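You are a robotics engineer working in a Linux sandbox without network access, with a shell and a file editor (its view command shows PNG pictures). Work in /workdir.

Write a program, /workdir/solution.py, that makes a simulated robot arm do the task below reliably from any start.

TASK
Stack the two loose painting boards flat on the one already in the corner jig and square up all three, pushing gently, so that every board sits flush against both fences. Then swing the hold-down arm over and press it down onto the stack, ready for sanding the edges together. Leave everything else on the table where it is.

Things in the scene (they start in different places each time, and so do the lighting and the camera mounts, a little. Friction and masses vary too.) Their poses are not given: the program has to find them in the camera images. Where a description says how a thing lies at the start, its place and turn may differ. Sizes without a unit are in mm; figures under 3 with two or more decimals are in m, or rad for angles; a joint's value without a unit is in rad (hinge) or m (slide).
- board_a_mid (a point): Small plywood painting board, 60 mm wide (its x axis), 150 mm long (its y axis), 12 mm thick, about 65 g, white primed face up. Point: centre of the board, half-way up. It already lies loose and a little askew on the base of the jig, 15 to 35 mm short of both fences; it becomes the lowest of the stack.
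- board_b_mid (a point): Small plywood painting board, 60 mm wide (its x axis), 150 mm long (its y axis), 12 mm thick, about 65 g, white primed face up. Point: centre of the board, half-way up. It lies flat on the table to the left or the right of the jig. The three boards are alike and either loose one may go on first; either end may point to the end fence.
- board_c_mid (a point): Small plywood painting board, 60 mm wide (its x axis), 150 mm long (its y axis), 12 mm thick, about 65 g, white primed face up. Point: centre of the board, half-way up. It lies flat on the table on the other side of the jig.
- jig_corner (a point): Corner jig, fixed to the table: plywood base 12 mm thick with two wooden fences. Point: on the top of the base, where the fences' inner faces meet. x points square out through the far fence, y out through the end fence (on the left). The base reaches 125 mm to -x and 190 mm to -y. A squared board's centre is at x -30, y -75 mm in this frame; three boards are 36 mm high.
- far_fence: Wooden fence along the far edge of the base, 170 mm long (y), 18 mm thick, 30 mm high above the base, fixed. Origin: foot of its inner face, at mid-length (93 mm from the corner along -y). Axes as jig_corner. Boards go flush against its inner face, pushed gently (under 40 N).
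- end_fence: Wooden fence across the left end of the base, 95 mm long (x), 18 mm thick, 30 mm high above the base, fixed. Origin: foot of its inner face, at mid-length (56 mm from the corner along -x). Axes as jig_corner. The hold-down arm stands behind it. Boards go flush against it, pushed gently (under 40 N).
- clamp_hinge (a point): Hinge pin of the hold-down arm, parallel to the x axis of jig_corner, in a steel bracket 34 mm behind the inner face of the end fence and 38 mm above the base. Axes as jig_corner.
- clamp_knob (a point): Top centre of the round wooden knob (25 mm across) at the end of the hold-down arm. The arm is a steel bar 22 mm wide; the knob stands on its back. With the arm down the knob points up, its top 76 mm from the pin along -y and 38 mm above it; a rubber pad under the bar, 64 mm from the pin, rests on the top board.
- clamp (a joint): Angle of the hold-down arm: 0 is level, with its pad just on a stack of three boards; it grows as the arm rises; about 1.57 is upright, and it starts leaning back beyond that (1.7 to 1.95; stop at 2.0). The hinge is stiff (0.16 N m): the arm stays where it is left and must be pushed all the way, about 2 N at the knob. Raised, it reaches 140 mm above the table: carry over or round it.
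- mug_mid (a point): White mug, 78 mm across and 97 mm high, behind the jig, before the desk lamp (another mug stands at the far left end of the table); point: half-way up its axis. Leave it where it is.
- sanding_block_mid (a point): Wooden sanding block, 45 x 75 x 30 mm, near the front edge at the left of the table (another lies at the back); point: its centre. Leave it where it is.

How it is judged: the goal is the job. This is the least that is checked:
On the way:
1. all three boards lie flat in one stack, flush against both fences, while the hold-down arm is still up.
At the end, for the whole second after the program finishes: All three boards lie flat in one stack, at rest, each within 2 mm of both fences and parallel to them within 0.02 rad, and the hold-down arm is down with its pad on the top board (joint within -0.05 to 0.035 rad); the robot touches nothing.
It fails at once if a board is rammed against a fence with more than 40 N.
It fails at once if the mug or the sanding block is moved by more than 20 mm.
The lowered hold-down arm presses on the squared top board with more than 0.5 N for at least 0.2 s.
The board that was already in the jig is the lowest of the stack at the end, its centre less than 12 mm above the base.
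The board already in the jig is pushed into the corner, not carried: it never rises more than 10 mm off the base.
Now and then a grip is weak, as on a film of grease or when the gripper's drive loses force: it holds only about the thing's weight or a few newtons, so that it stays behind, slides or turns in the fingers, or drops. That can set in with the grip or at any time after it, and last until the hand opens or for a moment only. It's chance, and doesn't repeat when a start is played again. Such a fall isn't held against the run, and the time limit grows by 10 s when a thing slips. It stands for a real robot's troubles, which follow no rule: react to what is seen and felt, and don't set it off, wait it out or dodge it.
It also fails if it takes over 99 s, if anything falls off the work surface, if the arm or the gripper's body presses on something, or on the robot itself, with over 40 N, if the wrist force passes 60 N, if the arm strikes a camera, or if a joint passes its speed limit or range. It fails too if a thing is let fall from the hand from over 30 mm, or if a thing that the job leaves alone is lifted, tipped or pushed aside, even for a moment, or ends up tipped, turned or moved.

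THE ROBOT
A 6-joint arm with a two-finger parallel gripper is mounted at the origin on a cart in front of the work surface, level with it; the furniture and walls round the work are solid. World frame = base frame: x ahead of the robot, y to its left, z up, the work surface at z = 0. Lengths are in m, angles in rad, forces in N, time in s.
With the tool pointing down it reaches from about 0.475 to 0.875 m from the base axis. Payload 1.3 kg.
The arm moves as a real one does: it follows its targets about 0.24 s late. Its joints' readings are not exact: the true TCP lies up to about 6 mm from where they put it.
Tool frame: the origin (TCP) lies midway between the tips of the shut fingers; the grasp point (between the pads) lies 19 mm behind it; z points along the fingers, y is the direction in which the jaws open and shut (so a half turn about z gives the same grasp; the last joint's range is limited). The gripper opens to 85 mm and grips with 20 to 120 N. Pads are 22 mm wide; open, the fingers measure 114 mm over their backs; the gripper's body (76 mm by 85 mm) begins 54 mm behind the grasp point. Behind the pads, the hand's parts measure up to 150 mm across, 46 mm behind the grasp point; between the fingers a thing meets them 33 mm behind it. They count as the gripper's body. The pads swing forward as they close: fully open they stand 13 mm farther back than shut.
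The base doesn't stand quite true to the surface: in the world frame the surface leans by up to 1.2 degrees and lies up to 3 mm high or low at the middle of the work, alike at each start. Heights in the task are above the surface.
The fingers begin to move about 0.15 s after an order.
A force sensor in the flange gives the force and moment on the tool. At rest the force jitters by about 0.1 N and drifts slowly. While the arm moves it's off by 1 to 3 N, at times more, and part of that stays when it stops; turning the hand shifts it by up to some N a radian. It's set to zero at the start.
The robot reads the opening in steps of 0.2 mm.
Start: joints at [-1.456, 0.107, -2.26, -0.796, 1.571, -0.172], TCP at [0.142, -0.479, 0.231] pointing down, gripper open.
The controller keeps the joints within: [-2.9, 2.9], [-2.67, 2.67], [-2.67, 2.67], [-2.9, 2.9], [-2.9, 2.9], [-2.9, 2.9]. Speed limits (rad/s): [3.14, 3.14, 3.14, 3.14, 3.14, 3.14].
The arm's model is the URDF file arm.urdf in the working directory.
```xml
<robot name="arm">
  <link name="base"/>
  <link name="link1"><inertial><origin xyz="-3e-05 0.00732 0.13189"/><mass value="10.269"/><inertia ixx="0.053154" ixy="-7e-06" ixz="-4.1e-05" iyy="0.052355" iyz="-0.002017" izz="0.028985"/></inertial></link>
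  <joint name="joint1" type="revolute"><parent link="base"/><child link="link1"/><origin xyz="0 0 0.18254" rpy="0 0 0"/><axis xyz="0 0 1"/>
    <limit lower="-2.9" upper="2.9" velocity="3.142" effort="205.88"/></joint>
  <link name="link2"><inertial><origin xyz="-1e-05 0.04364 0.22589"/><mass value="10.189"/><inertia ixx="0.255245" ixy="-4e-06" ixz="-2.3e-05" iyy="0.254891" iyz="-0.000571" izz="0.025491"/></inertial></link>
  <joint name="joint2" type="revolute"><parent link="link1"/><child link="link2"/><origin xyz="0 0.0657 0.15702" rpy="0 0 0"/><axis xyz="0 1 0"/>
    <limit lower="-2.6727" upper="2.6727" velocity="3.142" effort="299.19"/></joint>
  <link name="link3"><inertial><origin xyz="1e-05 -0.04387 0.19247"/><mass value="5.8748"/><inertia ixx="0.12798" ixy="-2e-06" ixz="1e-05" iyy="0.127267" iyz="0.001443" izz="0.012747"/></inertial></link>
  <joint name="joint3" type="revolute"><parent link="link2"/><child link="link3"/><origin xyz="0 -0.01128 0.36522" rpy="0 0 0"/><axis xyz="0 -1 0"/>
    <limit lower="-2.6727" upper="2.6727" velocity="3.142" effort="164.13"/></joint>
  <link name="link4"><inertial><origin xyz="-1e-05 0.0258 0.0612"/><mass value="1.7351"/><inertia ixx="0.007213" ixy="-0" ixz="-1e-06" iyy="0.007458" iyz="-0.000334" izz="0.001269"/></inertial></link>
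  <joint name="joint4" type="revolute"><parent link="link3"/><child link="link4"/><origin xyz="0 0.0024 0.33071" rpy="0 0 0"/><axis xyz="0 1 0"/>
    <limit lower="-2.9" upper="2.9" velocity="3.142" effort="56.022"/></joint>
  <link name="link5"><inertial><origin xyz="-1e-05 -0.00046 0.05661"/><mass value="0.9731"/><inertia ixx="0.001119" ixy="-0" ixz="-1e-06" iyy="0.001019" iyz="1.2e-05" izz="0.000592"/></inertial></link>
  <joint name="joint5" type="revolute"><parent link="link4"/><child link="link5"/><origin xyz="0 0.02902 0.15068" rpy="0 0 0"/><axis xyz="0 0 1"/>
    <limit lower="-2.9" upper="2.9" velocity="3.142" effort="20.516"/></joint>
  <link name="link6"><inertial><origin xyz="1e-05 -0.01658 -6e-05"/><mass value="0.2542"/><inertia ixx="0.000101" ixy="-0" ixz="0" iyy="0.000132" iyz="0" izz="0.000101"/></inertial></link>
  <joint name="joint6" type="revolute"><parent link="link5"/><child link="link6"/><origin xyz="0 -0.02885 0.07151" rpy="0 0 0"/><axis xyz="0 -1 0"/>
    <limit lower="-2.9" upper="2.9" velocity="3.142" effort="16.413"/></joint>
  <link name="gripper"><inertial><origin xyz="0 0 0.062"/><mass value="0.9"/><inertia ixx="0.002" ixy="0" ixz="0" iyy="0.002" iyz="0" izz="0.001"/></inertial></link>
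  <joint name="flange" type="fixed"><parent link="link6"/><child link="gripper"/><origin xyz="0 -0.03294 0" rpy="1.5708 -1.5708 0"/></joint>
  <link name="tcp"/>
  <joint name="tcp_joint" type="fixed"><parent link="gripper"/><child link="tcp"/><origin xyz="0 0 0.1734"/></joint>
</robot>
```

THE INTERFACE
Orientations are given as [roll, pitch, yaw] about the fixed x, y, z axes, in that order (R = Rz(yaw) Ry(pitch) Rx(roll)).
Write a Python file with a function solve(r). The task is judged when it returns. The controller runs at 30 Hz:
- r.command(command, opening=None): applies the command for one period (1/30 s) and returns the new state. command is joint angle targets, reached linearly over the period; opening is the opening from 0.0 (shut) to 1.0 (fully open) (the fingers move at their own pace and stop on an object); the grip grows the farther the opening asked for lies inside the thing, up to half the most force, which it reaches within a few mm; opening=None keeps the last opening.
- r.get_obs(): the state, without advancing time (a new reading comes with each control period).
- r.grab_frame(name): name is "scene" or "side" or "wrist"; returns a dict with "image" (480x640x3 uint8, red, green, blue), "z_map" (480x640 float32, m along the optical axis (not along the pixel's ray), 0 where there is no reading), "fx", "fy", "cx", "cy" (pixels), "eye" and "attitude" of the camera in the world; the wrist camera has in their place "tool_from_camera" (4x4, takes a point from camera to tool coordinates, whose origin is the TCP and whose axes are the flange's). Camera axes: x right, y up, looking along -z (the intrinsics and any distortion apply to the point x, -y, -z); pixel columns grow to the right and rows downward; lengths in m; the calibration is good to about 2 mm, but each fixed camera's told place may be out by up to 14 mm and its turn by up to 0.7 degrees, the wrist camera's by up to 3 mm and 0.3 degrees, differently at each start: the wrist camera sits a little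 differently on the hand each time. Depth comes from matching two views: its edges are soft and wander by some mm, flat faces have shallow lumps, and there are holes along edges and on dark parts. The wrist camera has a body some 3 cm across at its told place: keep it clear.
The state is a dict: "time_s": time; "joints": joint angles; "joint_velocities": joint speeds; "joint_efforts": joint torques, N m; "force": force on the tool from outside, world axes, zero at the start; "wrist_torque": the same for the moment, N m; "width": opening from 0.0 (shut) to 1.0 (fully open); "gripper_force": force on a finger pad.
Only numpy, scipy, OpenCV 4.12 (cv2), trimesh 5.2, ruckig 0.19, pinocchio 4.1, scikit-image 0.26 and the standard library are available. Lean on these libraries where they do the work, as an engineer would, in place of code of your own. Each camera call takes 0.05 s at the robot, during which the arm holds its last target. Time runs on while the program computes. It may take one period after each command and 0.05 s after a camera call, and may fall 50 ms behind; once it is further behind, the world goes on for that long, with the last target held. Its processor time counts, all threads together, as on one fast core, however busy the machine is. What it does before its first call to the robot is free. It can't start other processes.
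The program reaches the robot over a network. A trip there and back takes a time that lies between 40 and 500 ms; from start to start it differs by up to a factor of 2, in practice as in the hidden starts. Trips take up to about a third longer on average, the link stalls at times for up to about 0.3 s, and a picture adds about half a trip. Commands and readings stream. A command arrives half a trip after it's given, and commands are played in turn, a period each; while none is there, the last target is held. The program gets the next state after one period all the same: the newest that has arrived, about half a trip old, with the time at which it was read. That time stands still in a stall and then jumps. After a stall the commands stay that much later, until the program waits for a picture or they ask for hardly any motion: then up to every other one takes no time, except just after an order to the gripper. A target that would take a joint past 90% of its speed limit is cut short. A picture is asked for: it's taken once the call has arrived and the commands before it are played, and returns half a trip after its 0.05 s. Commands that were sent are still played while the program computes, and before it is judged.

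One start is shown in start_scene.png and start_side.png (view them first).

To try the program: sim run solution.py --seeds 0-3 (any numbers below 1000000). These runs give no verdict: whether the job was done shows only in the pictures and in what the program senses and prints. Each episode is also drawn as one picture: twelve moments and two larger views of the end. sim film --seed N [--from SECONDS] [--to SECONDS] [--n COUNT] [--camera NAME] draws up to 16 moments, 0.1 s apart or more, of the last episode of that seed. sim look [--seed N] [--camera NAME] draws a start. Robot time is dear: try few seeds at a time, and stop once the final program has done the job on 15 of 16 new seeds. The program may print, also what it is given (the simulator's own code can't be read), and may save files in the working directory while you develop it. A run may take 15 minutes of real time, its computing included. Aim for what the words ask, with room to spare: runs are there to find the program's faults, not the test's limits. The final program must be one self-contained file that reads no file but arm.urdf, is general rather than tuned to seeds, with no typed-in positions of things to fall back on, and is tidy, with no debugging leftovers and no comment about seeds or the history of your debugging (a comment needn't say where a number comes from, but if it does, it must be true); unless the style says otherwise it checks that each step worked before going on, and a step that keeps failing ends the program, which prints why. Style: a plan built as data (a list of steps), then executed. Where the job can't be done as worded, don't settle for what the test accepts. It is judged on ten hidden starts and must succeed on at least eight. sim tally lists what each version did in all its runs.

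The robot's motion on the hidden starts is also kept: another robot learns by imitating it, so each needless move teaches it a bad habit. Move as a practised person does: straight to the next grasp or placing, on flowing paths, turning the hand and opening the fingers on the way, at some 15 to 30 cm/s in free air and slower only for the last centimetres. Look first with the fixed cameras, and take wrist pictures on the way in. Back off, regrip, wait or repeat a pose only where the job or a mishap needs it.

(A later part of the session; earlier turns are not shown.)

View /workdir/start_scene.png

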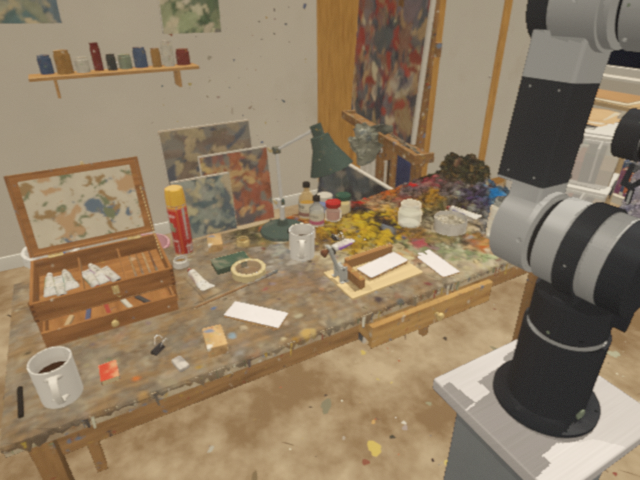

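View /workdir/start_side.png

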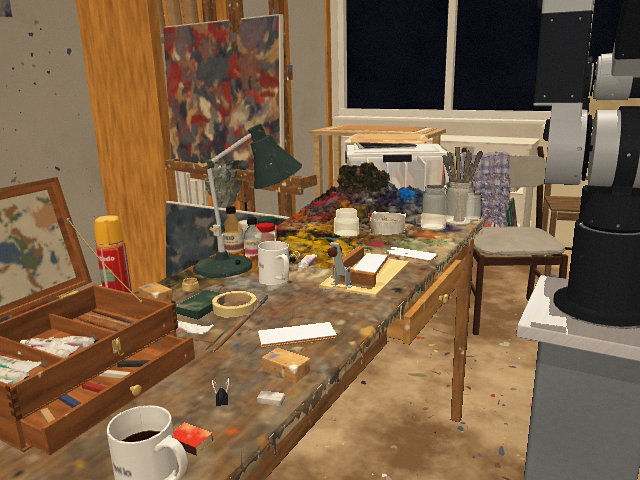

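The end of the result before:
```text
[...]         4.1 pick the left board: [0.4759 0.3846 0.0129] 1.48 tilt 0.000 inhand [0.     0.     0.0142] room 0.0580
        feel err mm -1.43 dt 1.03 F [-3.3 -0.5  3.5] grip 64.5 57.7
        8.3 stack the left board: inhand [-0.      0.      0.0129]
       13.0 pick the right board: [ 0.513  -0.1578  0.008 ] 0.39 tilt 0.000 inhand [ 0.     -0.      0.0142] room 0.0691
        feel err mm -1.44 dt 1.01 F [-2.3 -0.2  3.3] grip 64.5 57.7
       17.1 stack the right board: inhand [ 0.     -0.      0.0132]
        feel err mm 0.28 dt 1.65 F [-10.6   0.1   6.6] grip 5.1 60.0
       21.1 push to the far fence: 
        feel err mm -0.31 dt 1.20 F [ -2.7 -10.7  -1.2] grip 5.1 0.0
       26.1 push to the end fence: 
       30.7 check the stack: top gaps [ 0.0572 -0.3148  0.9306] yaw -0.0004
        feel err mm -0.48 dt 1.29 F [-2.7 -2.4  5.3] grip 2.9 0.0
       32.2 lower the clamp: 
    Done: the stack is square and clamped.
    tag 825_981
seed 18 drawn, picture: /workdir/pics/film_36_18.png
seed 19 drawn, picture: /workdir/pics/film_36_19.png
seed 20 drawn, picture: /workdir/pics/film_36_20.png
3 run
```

```bash
cd /workdir && awk 'length>120' solution.py | wc -l && cat solution.py
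```

```bash
cd /workdir && sim tally | tail -40; ls pics | tail -20
```

```text
0
"""Stack two painting boards on the one in the corner jig, square them up and clamp them.

The job is the list PLAN at the end of this file; solve() executes it step by step.

Poses are 4x4 matrices, lengths are in m. The frames used:
  hand   origin at the TCP, x towards the wrist camera, y across the jaws, z up the fingers
  board  origin in the middle of the white face, x along the board, z up
  jig    the task's jig_corner
"""
from collections import deque, namedtuple
from dataclasses import dataclass
from itertools import product

import cv2
import numpy as np
import pinocchio as pin
from scipy.interpolate import CubicHermiteSpline
from scipy.ndimage import gaussian_filter1d
from scipy.optimize import least_squares

# The things.
LENGTH, WIDTH, THICK = 0.150, 0.060, 0.012
BASE_X, BASE_Y = -0.125, -0.190
FENCE_THICK, FENCE_HIGH = 0.018, 0.030
FAR_FENCE_Y, END_FENCE_X = (-0.178, -0.008), (-0.1035, -0.0085)
HINGE_Y, HINGE_Z = 0.034, 0.038
KNOB_ALONG, KNOB_ABOVE, KNOB_RADIUS = 0.076, 0.038, 0.0125
CLAMP_TOP, CLAMP_BACK = 0.128, 0.100       # how high and how far along y the raised arm can reach
CLAMP_STOP = 2.0

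# The robot.
DT = 1 / 30
STROKE = 0.085
PAD_HALF = 0.011
WRIST_RANGE = 2.75                        # rad of the last joint that grasps may use
SIDE_SET = 0.11                           # rad by which the TCP lies left of the first joint's heading
PICTURE_AGE = 0.1                         # s by which a picture is older than the next reading

# How it moves.
FAST, NEAR, SLOW = 0.28, 0.10, 0.035      # m/s: free air, close to things, pushing
ACCEL = 0.9
TURN_ARM = 0.16                           # m of path that a turn of one radian counts for
OPEN, GRIP, RELEASE, SPREAD = 0.072, 0.055, 0.068, 0.060
TIP_GAP = 0.003                           # fingertips above the surface a board lies on
OVER_CLAMP = CLAMP_TOP + 0.028            # height above the base that clears the raised arm
AMPLE_ROOM = 0.008                        # round the hand at a grasp
STACK_X = -0.054                          # leaves room for a finger at the far fence
SEATED = 10.5                             # N: more than it takes to slide the stack
FEEL_FROM = 0.0022                        # feeling starts this far before an expected contact


class StepFailed(Exception):
    """A step did not have its effect."""


# ------------------------------------------------------------------ geometry

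def pose(x=0.0, y=0.0, z=0.0, yaw=0.0, pitch=0.0, roll=0.0):
    T = np.eye(4)
    T[:3, :3] = pin.rpy.rpyToMatrix(float(roll), float(pitch), float(yaw))
    T[:3, 3] = x, y, z
    return T


def apply(T, points):
    return np.asarray(points) @ T[:3, :3].T + T[:3, 3]


inv = np.linalg.inv
FLIP = pose(roll=np.pi)                   # between the tool frame and the hand frame


def wrap(angle, period=2 * np.pi):
    return (angle + period / 2) % period - period / 2


def yaw_of(T):
    return np.arctan2(T[1, 0], T[0, 0])


def tilt_of(T):
    return np.arccos(np.clip(T[2, 2], -1, 1))


def wrist_turn(T):
    """About the angle of the last joint, negated, when the hand is at T."""
    return wrap(yaw_of(T) - np.arctan2(T[1, 3], T[0, 3]) + SIDE_SET)


def coordinates(T):
    """The arguments of pose() for a hand pose, with the yaw that the last joint can reach."""
    roll, pitch, _ = pin.rpy.matrixToRpy(T[:3, :3])
    yaw = np.arctan2(T[1, 3], T[0, 3]) - SIDE_SET + wrist_turn(T)
    return np.r_[T[:3, 3], yaw, pitch, roll]


def tip_setback(gap):
    """How far the fingertips stand behind the TCP with the jaws `gap` apart."""
    return 0.0572 - np.sqrt(0.0575 ** 2 - (gap / 2 - 0.0055) ** 2)


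def grid(xs, ys, z, step=0.004):
    X, Y = np.meshgrid(*(np.linspace(a, b, int(abs(b - a) / step) + 2) for a, b in (xs, ys)))
    return np.c_[X.ravel(), Y.ravel(), np.full(X.size, z)]


def fit_plane(points, tolerances):
    """Coefficients of z = a x + b y + c, refitted to the points within each tolerance in turn."""
    A = np.c_[points[:, :2], np.ones(len(points))]
    keep = np.ones(len(points), bool)
    for tolerance in tolerances:
        if keep.sum() < 30:
            raise StepFailed("too few depth readings on a flat face")
        plane = np.linalg.lstsq(A[keep], points[keep, 2], rcond=None)[0]
        keep = np.abs(points[:, 2] - A @ plane) < tolerance
    return plane


def onto_plane(T, plane):
    return T @ pose(z=plane[2], pitch=-np.arctan(plane[0]), roll=np.arctan(plane[1]))


# ------------------------------------------------------------------ the arm

Via = namedtuple("Via", "pose speed blend gap", defaults=(FAST, 0.0, None))
Via.__doc__ = "A waypoint: the speed up to it, its corner's radius, the jaw gap on the way to it."


def trajectory(start, vias):
    """Hand coordinates and via index for each period of a path with rounded corners."""
    scale = np.r_[1, 1, 1, [TURN_ARM] * 3]
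    corners = [start * scale] + [coordinates(via.pose) * scale for via in vias]
    points, legs = [corners[0]], [0]
    for i, via in enumerate(vias):
        before, corner = corners[i], corners[i + 1]
        after = corners[min(i + 2, len(vias))]
        into, out = np.linalg.norm(corner - before), np.linalg.norm(after - corner)
        radius = min(via.blend, np.linalg.norm(corner - points[-1]), 0.6 * out)
        entry = corner + (before - corner) * radius / max(into, 1e-9)
        count = int(np.linalg.norm(entry - points[-1]) / 0.001) + 2
        points += list(np.linspace(points[-1], entry, count + 1)[1:])
        legs += [i] * count
        if radius > 0:
            leave = corner + (after - corner) * radius / out
            for t in np.linspace(0, 1, int(radius / 0.0005) + 3)[1:]:
                points.append((1 - t) ** 2 * entry + 2 * t * (1 - t) * corner + t * t * leave)
                legs.append(i + (t > 0.5))
    points, legs = np.array(points), np.array(legs)
    distinct = np.r_[True, np.linalg.norm(np.diff(points, axis=0), axis=1) > 1e-7]
    points, legs = points[distinct], legs[distinct]
    if len(points) < 3:
        return [(corners[-1] / scale, len(vias) - 1)]

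    steps = np.linalg.norm(np.diff(points, axis=0), axis=1)
    bend = np.linalg.norm(np.diff(np.diff(points, axis=0) / steps[:, None], axis=0), axis=1)
    speed = np.array([via.speed for via in vias])[legs]
    speed[1:-1] = np.minimum(speed[1:-1], np.sqrt(1.5 * ACCEL * steps[1:] / (bend + 1e-9)))
    speed[0] = speed[-1] = 0
    for i, step in enumerate(steps):
        speed[i + 1] = min(speed[i + 1], np.sqrt(speed[i] ** 2 + 2 * ACCEL * step))
    for i, step in reversed(list(enumerate(steps))):
        speed[i] = min(speed[i], np.sqrt(speed[i + 1] ** 2 + 2 * ACCEL * step))
    times = np.r_[0, np.cumsum(2 * steps / (speed[1:] + speed[:-1]))]
    ticks = np.arange(-DT, times[-1] + 3 * DT, DT)
    distances = np.r_[0, np.cumsum(steps)]
    covered = gaussian_filter1d(np.interp(ticks, times, distances), 1.2, mode="nearest")
    index = np.interp(covered, distances, np.arange(len(points)))
    index[-1] = len(points) - 1
    path = np.column_stack([np.interp(index, np.arange(len(points)), c) for c in points.T]) / scale
    return list(zip(path, legs[np.ceil(index).astype(int)]))


class Arm:
    """Streams hand poses to the robot and watches what it feels."""

    def __init__(self, robot, model):
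        self.robot, self.model, self.data = robot, model, model.createData()
        self.tcp = model.getFrameId("tcp")
        self.state = robot.get_obs()
        self.joints = np.array(self.state["joints"])
        self.target = self.hand_at(self.joints)
        self.forces = deque([self.state["force"]] * 120, maxlen=120)
        self.last_held = self.target      # where the hand last was with a board in it

    def hand_at(self, joints):
        pin.framesForwardKinematics(self.model, self.data, np.asarray(joints))
        return self.data.oMf[self.tcp].homogeneous @ FLIP

    @property
    def hand(self):
        return self.hand_at(self.state["joints"])

    @property
    def gap(self):
        return self.state["width"] * STROKE

    def holds_board(self):
        return GRIP + 0.0012 < self.gap < WIDTH + 0.003

    def force_about(self, ago, span=0.3):
        """The median force over `span` seconds that ended `ago` seconds ago."""
        end = max(len(self.forces) - round(ago / DT), round(span / DT))
        return np.median(list(self.forces)[end - round(span / DT):end], axis=0)

    def collided(self):
        """Whether the force has jumped, and not just back to what it is in free air."""
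        now = self.force_about(0, 0.1)
        return all(np.linalg.norm(now - before) > 22 for before in (self.force_about(0.3), self.force_about(0, 3)))

    def send(self, target, gap=None):
        joints = self.joints.copy()
        for _ in range(8):
            T = self.hand_at(joints)
            error = np.r_[target[:3, 3] - T[:3, 3], pin.log3(target[:3, :3] @ T[:3, :3].T)]
            if np.abs(error).max() < 1e-6:
                break
            J = pin.computeFrameJacobian(self.model, self.data, joints, self.tcp, pin.LOCAL_WORLD_ALIGNED)
            joints += np.linalg.solve(J, error)
        if (np.abs(joints) > self.model.upperPositionLimit - 0.03).any() or np.abs(joints - self.joints).max() > 0.15:
            raise StepFailed("the pose is out of the arm's reach")
        self.joints, self.target = joints, target
        self.state = self.robot.command(joints, None if gap is None else gap / STROKE)
        self.forces.append(self.state["force"])
        if self.holds_board():
            self.last_held = self.hand

    def wait(self, seconds, gap=None, until=None):
        for _ in range(round(seconds / DT)):
            self.send(self.target, gap)
            if until and until():
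                return True
        return False

    def move(self, *vias, carrying=False, guarded=True):
        """Follow a path. Gives way at a collision if guarded, and brakes if a carried board is lost."""
        path = trajectory(coordinates(self.target), vias)
        for i, (point, leg) in enumerate(path):
            self.send(pose(*point), vias[leg].gap)
            if guarded and self.collided():
                self.give_way()
                raise StepFailed("the hand ran into something")
            if carrying and not self.holds_board():
                self.brake([p for p, _ in path[i:]])
                raise StepFailed("the board slipped out of the fingers")

    def brake(self, path):
        for k in np.cumsum(np.linspace(1, 0, 9)[1:]):
            self.send(pose(*(np.interp(k, np.arange(len(path)), c) for c in np.transpose(path))))

    def give_way(self):
        """Take the target back to where the hand was last felt to be."""
        for point in np.linspace(coordinates(self.target), coordinates(self.hand), 7)[1:]:
            self.send(pose(*point))
        self.wait(0.5)

    def feel(self, direction, limit, lead, force, free_ago=0.0):
        """Creep along `direction` until the hand stands against `force` more than `free_ago` s before.

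        The target stays within `lead` of the hand (a little more as time passes), which bounds the
        contact force however late the readings come. Returns the distance covered, or None at `limit`.
        """
        start, free = self.target.copy(), self.force_about(free_ago)
        sent, track = 0.0, deque(maxlen=4)
        for seconds in np.arange(0, 4, DT):
            reached = (self.hand[:3, 3] - start[:3, 3]) @ direction
            track.append((self.state["time_s"], reached))
            pushing = (free - self.state["force"]) @ direction
            crawling = reached - track[0][1] <= 0.003 * (track[-1][0] - track[0][0])
            if pushing > force and (crawling or pushing > force + 10):
                return reached
            if reached > limit:
                break
            sent = np.clip(reached + lead * max(1, 0.6 + 0.3 * seconds), sent, sent + max(0.005, 2 * lead) * DT)
            self.send(pose(*(direction * sent)) @ start)
        return None

    def picture(self):
        """A wrist frame and the hand's pose when it was taken, as the hand comes to rest."""
        self.wait(1.0, until=lambda: np.abs(self.hand - self.target)[:3, 3].max() < 0.003
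                  and np.abs(self.state["joint_velocities"]).max() < 0.08)
        before = self.state
        frame = self.robot.grab_frame("wrist")
        after = self.state = self.robot.get_obs()
        times, joints, speeds = ([before[key], after[key]] for key in ("time_s", "joints", "joint_velocities"))
        if times[1] - times[0] < PICTURE_AGE:
            return frame, self.hand
        return frame, self.hand_at(CubicHermiteSpline(times, joints, speeds)(times[1] - PICTURE_AGE))


# ------------------------------------------------------------------ seeing

RED, GREEN, BLUE = range(3)


class View:
    """A picture with the pose of its camera."""

    def __init__(self, frame, camera, depth_scale=1.0):
        self.frame, self.camera, self.from_world = frame, camera, inv(camera)
        self.image = frame["image"].astype(np.float32) + 8
        self.depth = frame["z_map"] * np.float32(depth_scale)

    def project(self, points):
        p, f = apply(self.from_world, points), self.frame
        return np.stack([f["cx"] - f["fx"] * p[..., 0] / p[..., 2],
                         f["cy"] + f["fy"] * p[..., 1] / p[..., 2]], axis=-1)

    def colours(self, pixels):
        return cv2.remap(self.image, pixels.astype(np.float32), None, cv2.INTER_LINEAR,
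                         borderMode=cv2.BORDER_REPLICATE)

    def cloud(self, stride=3, nearest=0.0):
        """Points and their colours, leaving out what is nearer than `nearest` and its blurred rim."""
        f = self.frame
        depth = self.depth[::stride, ::stride]
        near = cv2.dilate(((depth > 0) & (depth < nearest)).astype(np.uint8), np.ones((7, 7)))
        v, u = np.nonzero((depth > 0) & (near == 0))
        v, u = v * stride, u * stride
        rays = np.c_[(u - f["cx"]) / f["fx"], (f["cy"] - v) / f["fy"], -np.ones(len(u))]
        return apply(self.camera, rays * self.depth[v, u, None]), self.image[v, u]


def whiteness(colours):
    return np.log(colours[..., BLUE])


def brightness(colours):
    return np.log(colours[..., GREEN])


def dimness(colours):
    return -brightness(colours)


def darkness(colours):
    return -colours[..., RED] / 100


def redness(colours):
    return 2 * np.log(colours[..., RED] / colours[..., GREEN])


class Outline:
    """Straight edges (from, to, outward direction) across which `feature` falls."""

    def __init__(self, feature, edges, step=0.002):
        self.feature = feature
        points, along, outward = [], [], []
        for a, b, out in edges:
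            length = np.linalg.norm(np.subtract(b, a))
            count = max(12, int(length / step))
            points += list(np.linspace(a, b, count))
            along += [np.subtract(b, a) / length] * count
            outward += [out] * count
        self.points, self.along, self.outward = np.array(points), np.array(along), np.array(outward)
< truncated lines 357-704 >
...* turning, tips))
        best = (-np.inf, None, None)
        for cost, tips in sorted(options, key=lambda option: option[0]):
            if AMPLE_ROOM - cost > best[0]:
                room = clearance(tips, obstacles)
                best = max(best, (min(room, AMPLE_ROOM) - cost, tips, room), key=lambda option: option[0])
        return best[1:]

    def search(self, board):
        """Find a board after a mishap, from above where it was last seen or held. Returns the points seen."""
        area = self.at_height(board.seek_at, 0)
        fell_far = self.in_jig(board.seek_at)[2, 3] > 0.07
        view, points, colours = self.look_down_at(area, 0.12 + 0.06 * min(2, fell_far + self.attempt))
        x, y, z = apply(inv(self.jig), points).T
        base = box(x, y, (BASE_X - 0.005, 0.025), (BASE_Y - 0.005, 0.065)) & (z < 0.004)
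        free = (z > -0.03) & (z < 0.08) & ~base
        others = [b.pose for b in self.boards.values() if b is not board and not b.stacked]
        for T in [self.jig @ T for T in self.stack] + others:
            x, y, z = apply(inv(T), points).T
            free &= ~(box(x, y, (-0.085, 0.085), (-0.04, 0.04)) & (z < 0.005))
        try:
            board.pose = find_fallen(view, area, points, colours, free, BLUE)
        except StepFailed:          # it may lie with its bare wood up
            board.pose = find_fallen(view, area, points, colours, free, GREEN)
        if np.hypot(*(self.in_jig(board.pose)[:2, 3] - self.stack[0][:2, 3])) < 0.16:
            self.doubt = 0.012
        return points

    def lies_on_stack(self, T):
        """Whether a board lies on the stack well enough for the pushes to square it."""
        local = self.in_jig(T)
        return (tilt_of(local) < 0.025 and abs(local[2, 3] - THICK * (len(self.stack) + 1)) < 0.004
                and abs(wrap(yaw_of(local) - np.pi / 2, np.pi)) < 0.2
                and np.abs(local[:2, 3] - self.stack[0][:2, 3]).max() < 0.022)

    def stack_corner(self):
        """The least x and y of any stacked board."""
        corners = [(x * LENGTH / 2, y * WIDTH / 2, 0) for x in (1, -1) for y in (1, -1)]
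        return np.vstack([apply(T, corners) for T in self.stack]).min(axis=0)[:2] - self.doubt

    def push(self, start, end, axis, gap, lead):
        """Come down at `start` and push along an axis of the jig until the fence is felt, about at `end`.

        The fingers rise a little as they push, so that their grip on the edges adds little load. The arm
        is softer sideways than outwards, hence a `lead` for each push.
        """
        direction = self.jig[:3, axis]
        start, end = self.jig @ start, pose(*(-FEEL_FROM * direction)) @ self.jig @ end @ pose(z=0.0018)
        height = 3 * THICK + 0.016
        here = self.in_jig(self.arm.target)[2, 3]
        rise = [Via(self.at_height(self.arm.target, height), NEAR, 0.012)] if here < height else []
        self.arm.move(*rise, Via(self.at_height(start, height), FAST, 0.014, gap),
                      Via(start, NEAR, 0.004), Via(end, SLOW))
        stroke = np.linalg.norm((end - start)[:3, 3])
        reached = self.arm.feel(direction, FEEL_FROM + 0.005, lead, SEATED, free_ago=max(0, stroke / SLOW - 0.1))
        self.arm.move(Via(pose(*(-(lead + 0.004) * direction)) @ self.arm.target, NEAR), guarded=False)
        if reached is None:
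            raise StepFailed("the stack did not come up against the fence")

    # Steps.

    def survey(self):
        """Find the boards with a fixed camera, and the wrist camera's seat from the fingertips."""
        for camera in ("scene", "side"):
            found = boards_from_afar(self.robot.grab_frame(camera))
            if found:
                break
        else:
            raise StepFailed("three boards are not to be seen")
        self.boards = {"right": Board(found[0]), "left": Board(found[2])}
        self.first = found[1]
        frame = self.robot.grab_frame("wrist")
        told = FLIP @ frame["tool_from_camera"]
        tips, share = fit_outlines(View(frame, told), np.eye(4), [OPEN_TIPS], ("x", "y", "z"), (12, 6, 3))
        self.mount = inv(tips) @ told if share > 0.7 and np.abs(tips[:3, 3]).max() < 0.006 else told

    def locate_jig(self):
        """Swing in over the jig and measure it, the board in it and the hold-down arm.

        The board's known size also sets the scale of the wrist camera's depth.
        """
        across = wrap(yaw_of(self.first) - np.pi / 2, np.pi)
        guess = pose(*self.first[:3, 3], across + np.pi / 2) @ pose(z=THICK)
        above = pose(*guess[:2, 3], 0.18, across) @ pose(-0.045, 0.04 - 0.015 * self.attempt)
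        a, b = coordinates(self.arm.target), coordinates(above)
        middle = (a + b) / 2
        middle[:2] *= (np.hypot(*a[:2]) + np.hypot(*b[:2])) / 2 / np.hypot(*middle[:2]) * 1.04
        swing = [Via(pose(*middle), FAST, 0.25)] if np.linalg.norm(a[:2] - b[:2]) > 0.2 else []
        self.arm.move(*swing, Via(above, gap=OPEN))
        view, points, colours = self.look()
        by_depth = find_board(view, guess, points, colours)
        board, _ = fit_outlines(view, by_depth, [BOARD_EDGES], ("x", "y", "z", "yaw"), (3, 2))
        eye = view.camera[:3, 3]
        scale = np.clip((eye[2] - board[2, 3]) / (eye[2] - by_depth[2, 3]), 0.985, 1.015)
        self.depth_scale *= scale
        points = eye + (points - eye) * scale
        self.first = board @ pose(z=-THICK)
        self.jig = find_jig(view, board, points, colours)
        board = self.in_jig(board)
        self.stack = [pose(*board[:2, 3], THICK, yaw_of(board))]
        self.clamp_x = find_clamp(apply(inv(self.jig), points))

    def pick(self, side):
        """Look at a loose board on the way in, come down round it and grip it."""
        board, arm = self.boards[side], self.arm
        if board.in_hand is not None:       # the carry was broken off with the board still held
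            return
        if board.seek_at is None:
            guess = self.at_height(board.pose, 0)
            tips, _ = self.choose_grasp(guess, self.fixtures())
            board.seek_at = guess @ pose(yaw=yaw_of(tips) - yaw_of(guess))
            view, points, colours = self.look_down_at(board.seek_at, 0.11)
            board.pose = find_board(view, guess, points, colours)
        else:
            points = self.search(board)
            if self.lies_on_stack(board.pose):
                board.stacked = True
                self.stack.append(self.in_jig(board.pose))
                return
        tall = points[apply(inv(board.pose), points)[:, 2] > 0.009]
        tips, room = self.choose_grasp(board.pose, np.vstack([self.fixtures(), tall]))
        board.seek_at = tips
        if room < -0.001 or tilt_of(tips) > 0.6:
            raise StepFailed("the fingers have no room at the board")
        grasp = tips @ pose(z=-tip_setback(WIDTH))
        approach = grasp @ pose(z=0.04)
        turning = abs(coordinates(grasp)[3] - coordinates(arm.target)[3]) > 0.5
        far = np.linalg.norm((approach - arm.target)[:2, 3]) > 0.045
        height = self.in_jig(arm.target)[2, 3] - (0 if turning or far else 0.03)
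        if far:
            height = self.safe_height(arm.target, approach, height)
        arm.move(Via(self.at_height(approach, height), FAST, 0.03, OPEN), Via(approach, FAST, 0.02),
                 Via(grasp @ pose(z=0.02), FAST, 0.005), Via(grasp, 0.07))
        arm.wait(0.1)
        if not arm.wait(1.5, GRIP, until=lambda: arm.holds_board() and arm.state["gripper_force"] > 1):
            arm.wait(0.3, OPEN)
            raise StepFailed("the fingers closed without gripping the board")
        in_hand = inv(grasp) @ board.pose
        board.in_hand = in_hand if in_hand[0, 0] > 0 else in_hand @ pose(yaw=np.pi)

    def place(self, side):
        """Carry the board over the stack, check how it sits in the hand, and set it down."""
        board, arm = self.boards[side], self.arm
        if board.stacked:                   # it fell into place
            return
        x, y = self.stack[-1][0, 3], self.stack[0][1, 3]
        spot = pose(min(STACK_X, (STACK_X + x) / 2), y, THICK * (len(self.stack) + 1))
        spot = min((self.jig @ spot @ pose(yaw=yaw) for yaw in (np.pi / 2, -np.pi / 2)),
                   key=lambda T: abs(coordinates(T @ inv(board.in_hand))[3] - coordinates(arm.target)[3]))
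        above = spot @ pose(z=0.022) @ inv(board.in_hand)
        over_stack = False
        try:
            lift = self.lift(board)
            arm.move(*lift, *self.way_over(lift[-1].pose, above), carrying=True)
            over_stack = True
            self.check_seat(board)
            arm.move(Via(spot @ pose(z=FEEL_FROM) @ inv(board.in_hand), 0.06), carrying=True)
            reached = arm.feel(-self.jig[:3, 2], limit=FEEL_FROM + 0.004, lead=0.0012, force=2.5)
            if reached is None or not arm.holds_board():
                raise StepFailed("the board was not felt to come down on the stack")
        except StepFailed:
            if over_stack or not arm.holds_board():
                board.seek_at, board.in_hand = arm.last_held, None
                arm.wait(0.25 if over_stack else DT, RELEASE)
            raise
        arm.send(arm.target @ pose(z=0.0008), RELEASE)
        if not arm.wait(1.5, until=lambda: arm.gap > WIDTH + 0.002):
            raise StepFailed("the fingers did not open")
        board.stacked = True
        self.stack.append(self.in_jig(spot))

    def check_seat(self, board):
        """Measure how far the board has slid or turned between the fingers."""
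        points, _ = View(self.robot.grab_frame("wrist"), self.mount, self.depth_scale).cloud()
        points = points[(points[:, 0] > 0.018) & (np.abs(points[:, 1]) < 0.02)]
        local = apply(inv(board.in_hand), points)
        face = (np.abs(local[:, 0]) < 0.065) & (local[:, 2] > -0.02) & (local[:, 2] < 0.03)
        if not self.arm.holds_board() or face.sum() < 100:
            raise StepFailed("the board is no longer in the hand")
        plane = fit_plane(local[face], (0.004, 0.002, 0.001))
        board.in_hand = onto_plane(board.in_hand, plane * (np.abs(plane) > (0.025, 0.025, 0)))
        end = np.percentile(local[np.abs(local[:, 2] - local[:, :2] @ plane[:2] - plane[2]) < 0.003, 0], 99)
        slid = end + 0.002 - LENGTH / 2
        if abs(slid) > 0.004 and end + board.in_hand[0, 3] < 0.1:
            board.in_hand = board.in_hand @ pose(slid)

    def push_to_far_fence(self):
        """Push the stack's long side with the edges of both spread fingers."""
        x, _ = self.stack_corner()
        y = np.mean([T[1, 3] for T in self.stack])
        z = TIP_GAP - tip_setback(SPREAD)
        self.push(pose(x - PAD_HALF - 0.007, y, z), pose(-WIDTH - PAD_HALF, y, z), 0, SPREAD, lead=0.0016)
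        self.stack = [pose(-WIDTH / 2, T[1, 3], T[2, 3], np.pi / 2) for T in self.stack]

    def push_to_end_fence(self):
        """Push the stack's end with the shut fingers, off centre and slantwise so that it hugs the far fence."""
        _, y = self.stack_corner()
        self.push(pose(-0.039, y - PAD_HALF - 0.009, TIP_GAP, -np.pi / 2),
                  pose(-0.0383, -LENGTH - PAD_HALF, TIP_GAP, -np.pi / 2), 1, 0.0, lead=0.0044)
        self.stack = [pose(-WIDTH / 2, -LENGTH / 2, T[2, 3], np.pi / 2) for T in self.stack]

    def check_stack(self):
        """On the way to the clamp, see that the top board is flush and none sticks out below it."""
        above = self.jig @ pose(-0.08, -0.095, 0.13, -np.pi / 2)
        self.arm.move(Via(self.at_height(self.arm.target, 0.075), FAST, 0.03), Via(above))
        view, points, colours = self.look()
        top = fit_board(view, self.jig @ self.stack[-1], points, colours, flat=True)
        jig, share = fit_outlines(view, self.jig, [FENCE_BACKS, BASE_RIM], reaches=(5, 2))
        local = inv(jig if share > 0.25 else self.jig) @ top
        self.stack[-1], self.doubt = local, 0.004
        if abs(local[2, 3] - 3 * THICK) > 0.004:
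            raise StepFailed("the stack is not three boards high")
        gaps = -local[:2, 3] - (WIDTH / 2, LENGTH / 2)
        if gaps.max() > 0.0018 or abs(yaw_of(local) - np.pi / 2) > 0.015:
            raise StepFailed("the top board is not flush with the fences")
        if sticks_out(view, top):
            raise StepFailed("a lower board sticks out of the stack")

    def lower_clamp(self):
        """Get behind the knob, lead it over with the shut fingertips and press it home."""
        def fingertips(angle):
            y, z = knob_top(angle)
            y -= 0.008 * np.clip((0.6 - angle) / 0.5, 0, 1)
            z -= 0.005 * np.clip((angle - 1.0) / 0.5, 0, 1)
            return self.jig @ pose(self.clamp_x, y + PAD_HALF, z, -np.pi / 2)

        arm, angles = self.arm, np.linspace(CLAMP_STOP + 0.12, 0.0012 / KNOB_ALONG, 16)
        behind = fingertips(angles[0])
        passing = self.jig @ pose(self.clamp_x, 0.0, OVER_CLAMP - 0.005, -np.pi / 2)
        arm.move(Via(passing, FAST, 0.05, 0.0), Via(self.at_height(behind, OVER_CLAMP - 0.005), FAST, 0.025),
                 Via(behind, 0.15, 0.006),
                 *(Via(fingertips(angle), NEAR if angle > 0.2 else SLOW, 0.005) for angle in angles[1:]))
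        reached = arm.feel(-self.jig[:3, 2], limit=0.007, lead=0.0014, force=5.0)
        arm.wait(0.2)
        arm.move(Via(arm.target @ pose(z=0.06), 0.2), guarded=False)
        if reached is None or reached < -0.0015:
            raise StepFailed("the hold-down arm was not felt to press on the stack")


Step = namedtuple("Step", "name action args retry_from", defaults=((), None))
TRIES = 4

PLAN = [
    Step("survey the table", Job.survey),
    Step("locate the jig", Job.locate_jig),
    Step("pick the left board", Job.pick, ("left",)),
    Step("stack the left board", Job.place, ("left",), "pick the left board"),
    Step("pick the right board", Job.pick, ("right",)),
    Step("stack the right board", Job.place, ("right",), "pick the right board"),
    Step("push to the far fence", Job.push_to_far_fence),
    Step("push to the end fence", Job.push_to_end_fence),
    Step("check the stack", Job.check_stack, (), "push to the far fence"),
    Step("lower the clamp", Job.lower_clamp),
]


def solve(r):
    job = Job(r, pin.buildModelFromUrdf("arm.urdf"))
    names = [step.name for step in PLAN]
    failures = dict.fromkeys(names, 0)
    index = 0
    while index < len(PLAN):
        step = PLAN[index]
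        job.attempt = failures[step.name]
        try:
            step.action(job, *step.args)
            index += 1
        except StepFailed as reason:
            failures[step.name] += 1
            if failures[step.name] == TRIES:
                print(f"Stopped: could not {step.name} in {TRIES} tries: {reason}.")
                return
            print(f"Could not {step.name}: {reason}. Trying again.")
            index = names.index(step.retry_from or step.name)
    print("Done: the stack is square and clamped.")
```

```text
version 1, dev/probe0.py: 6 runs, on seeds 0-5; peak wrist force 0 N, highest fall 0 mm, largest shift of a thing to be left alone 0 mm
version 2, dev/probe1.py: 2 runs, on seeds 0,4; peak wrist force 44 N, highest fall 0 mm, largest shift of a thing to be left alone 0 mm
version 3, dev/logged.py: 1 runs, on seeds 0; peak wrist force 17 N, highest fall 0 mm, largest shift of a thing to be left alone 0 mm
version 4, dev/logged.py: 2 runs, on seeds 0-1; peak wrist force 17 N, highest fall 0 mm, largest shift of a thing to be left alone 0 mm
version 5, dev/logged.py: 4 runs, on seeds 2-5; peak wrist force 20 N, highest fall 0 mm, largest shift of a thing to be left alone 0 mm
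version 6, dev/logged.py: 2 runs, on seeds 2-3; peak wrist force 15 N, highest fall 0 mm, largest shift of a thing to be left alone 0 mm
version 7, dev/logged.py: 4 runs, on seeds 6-9; peak wrist force 16 N, highest fall 135 mm, largest shift of a thing to be left alone 0 mm
version 8, dev/logged.py: 4 runs, on seeds 6,8,10-11; peak wrist force 43 N, highest fall 140 mm, largest shift of a thing to be left alone 0 mm
version 9, dev/logged.py: 6 runs, on seeds 12-17; peak wrist force 26 N, highest fall 0 mm, largest shift of a thing to be left alone 0 mm
version 10, dev/logged.py: 5 runs, on seeds 12-13,18-20; peak wrist force 21 N, highest fall 137 mm, largest shift of a thing to be left alone 0 mm
The program as it stands hasn't run.
look_24.png
look_25.png
look_26.png
look_27.png
look_3.png
look_4.png
look_5.png
look_6.png
look_7.png
look_8.png
look_9.png
many.png
o.png
o2.png
p0.png
p1.png
part_0_0.png
part_1_1.png
w.png
z.png
```

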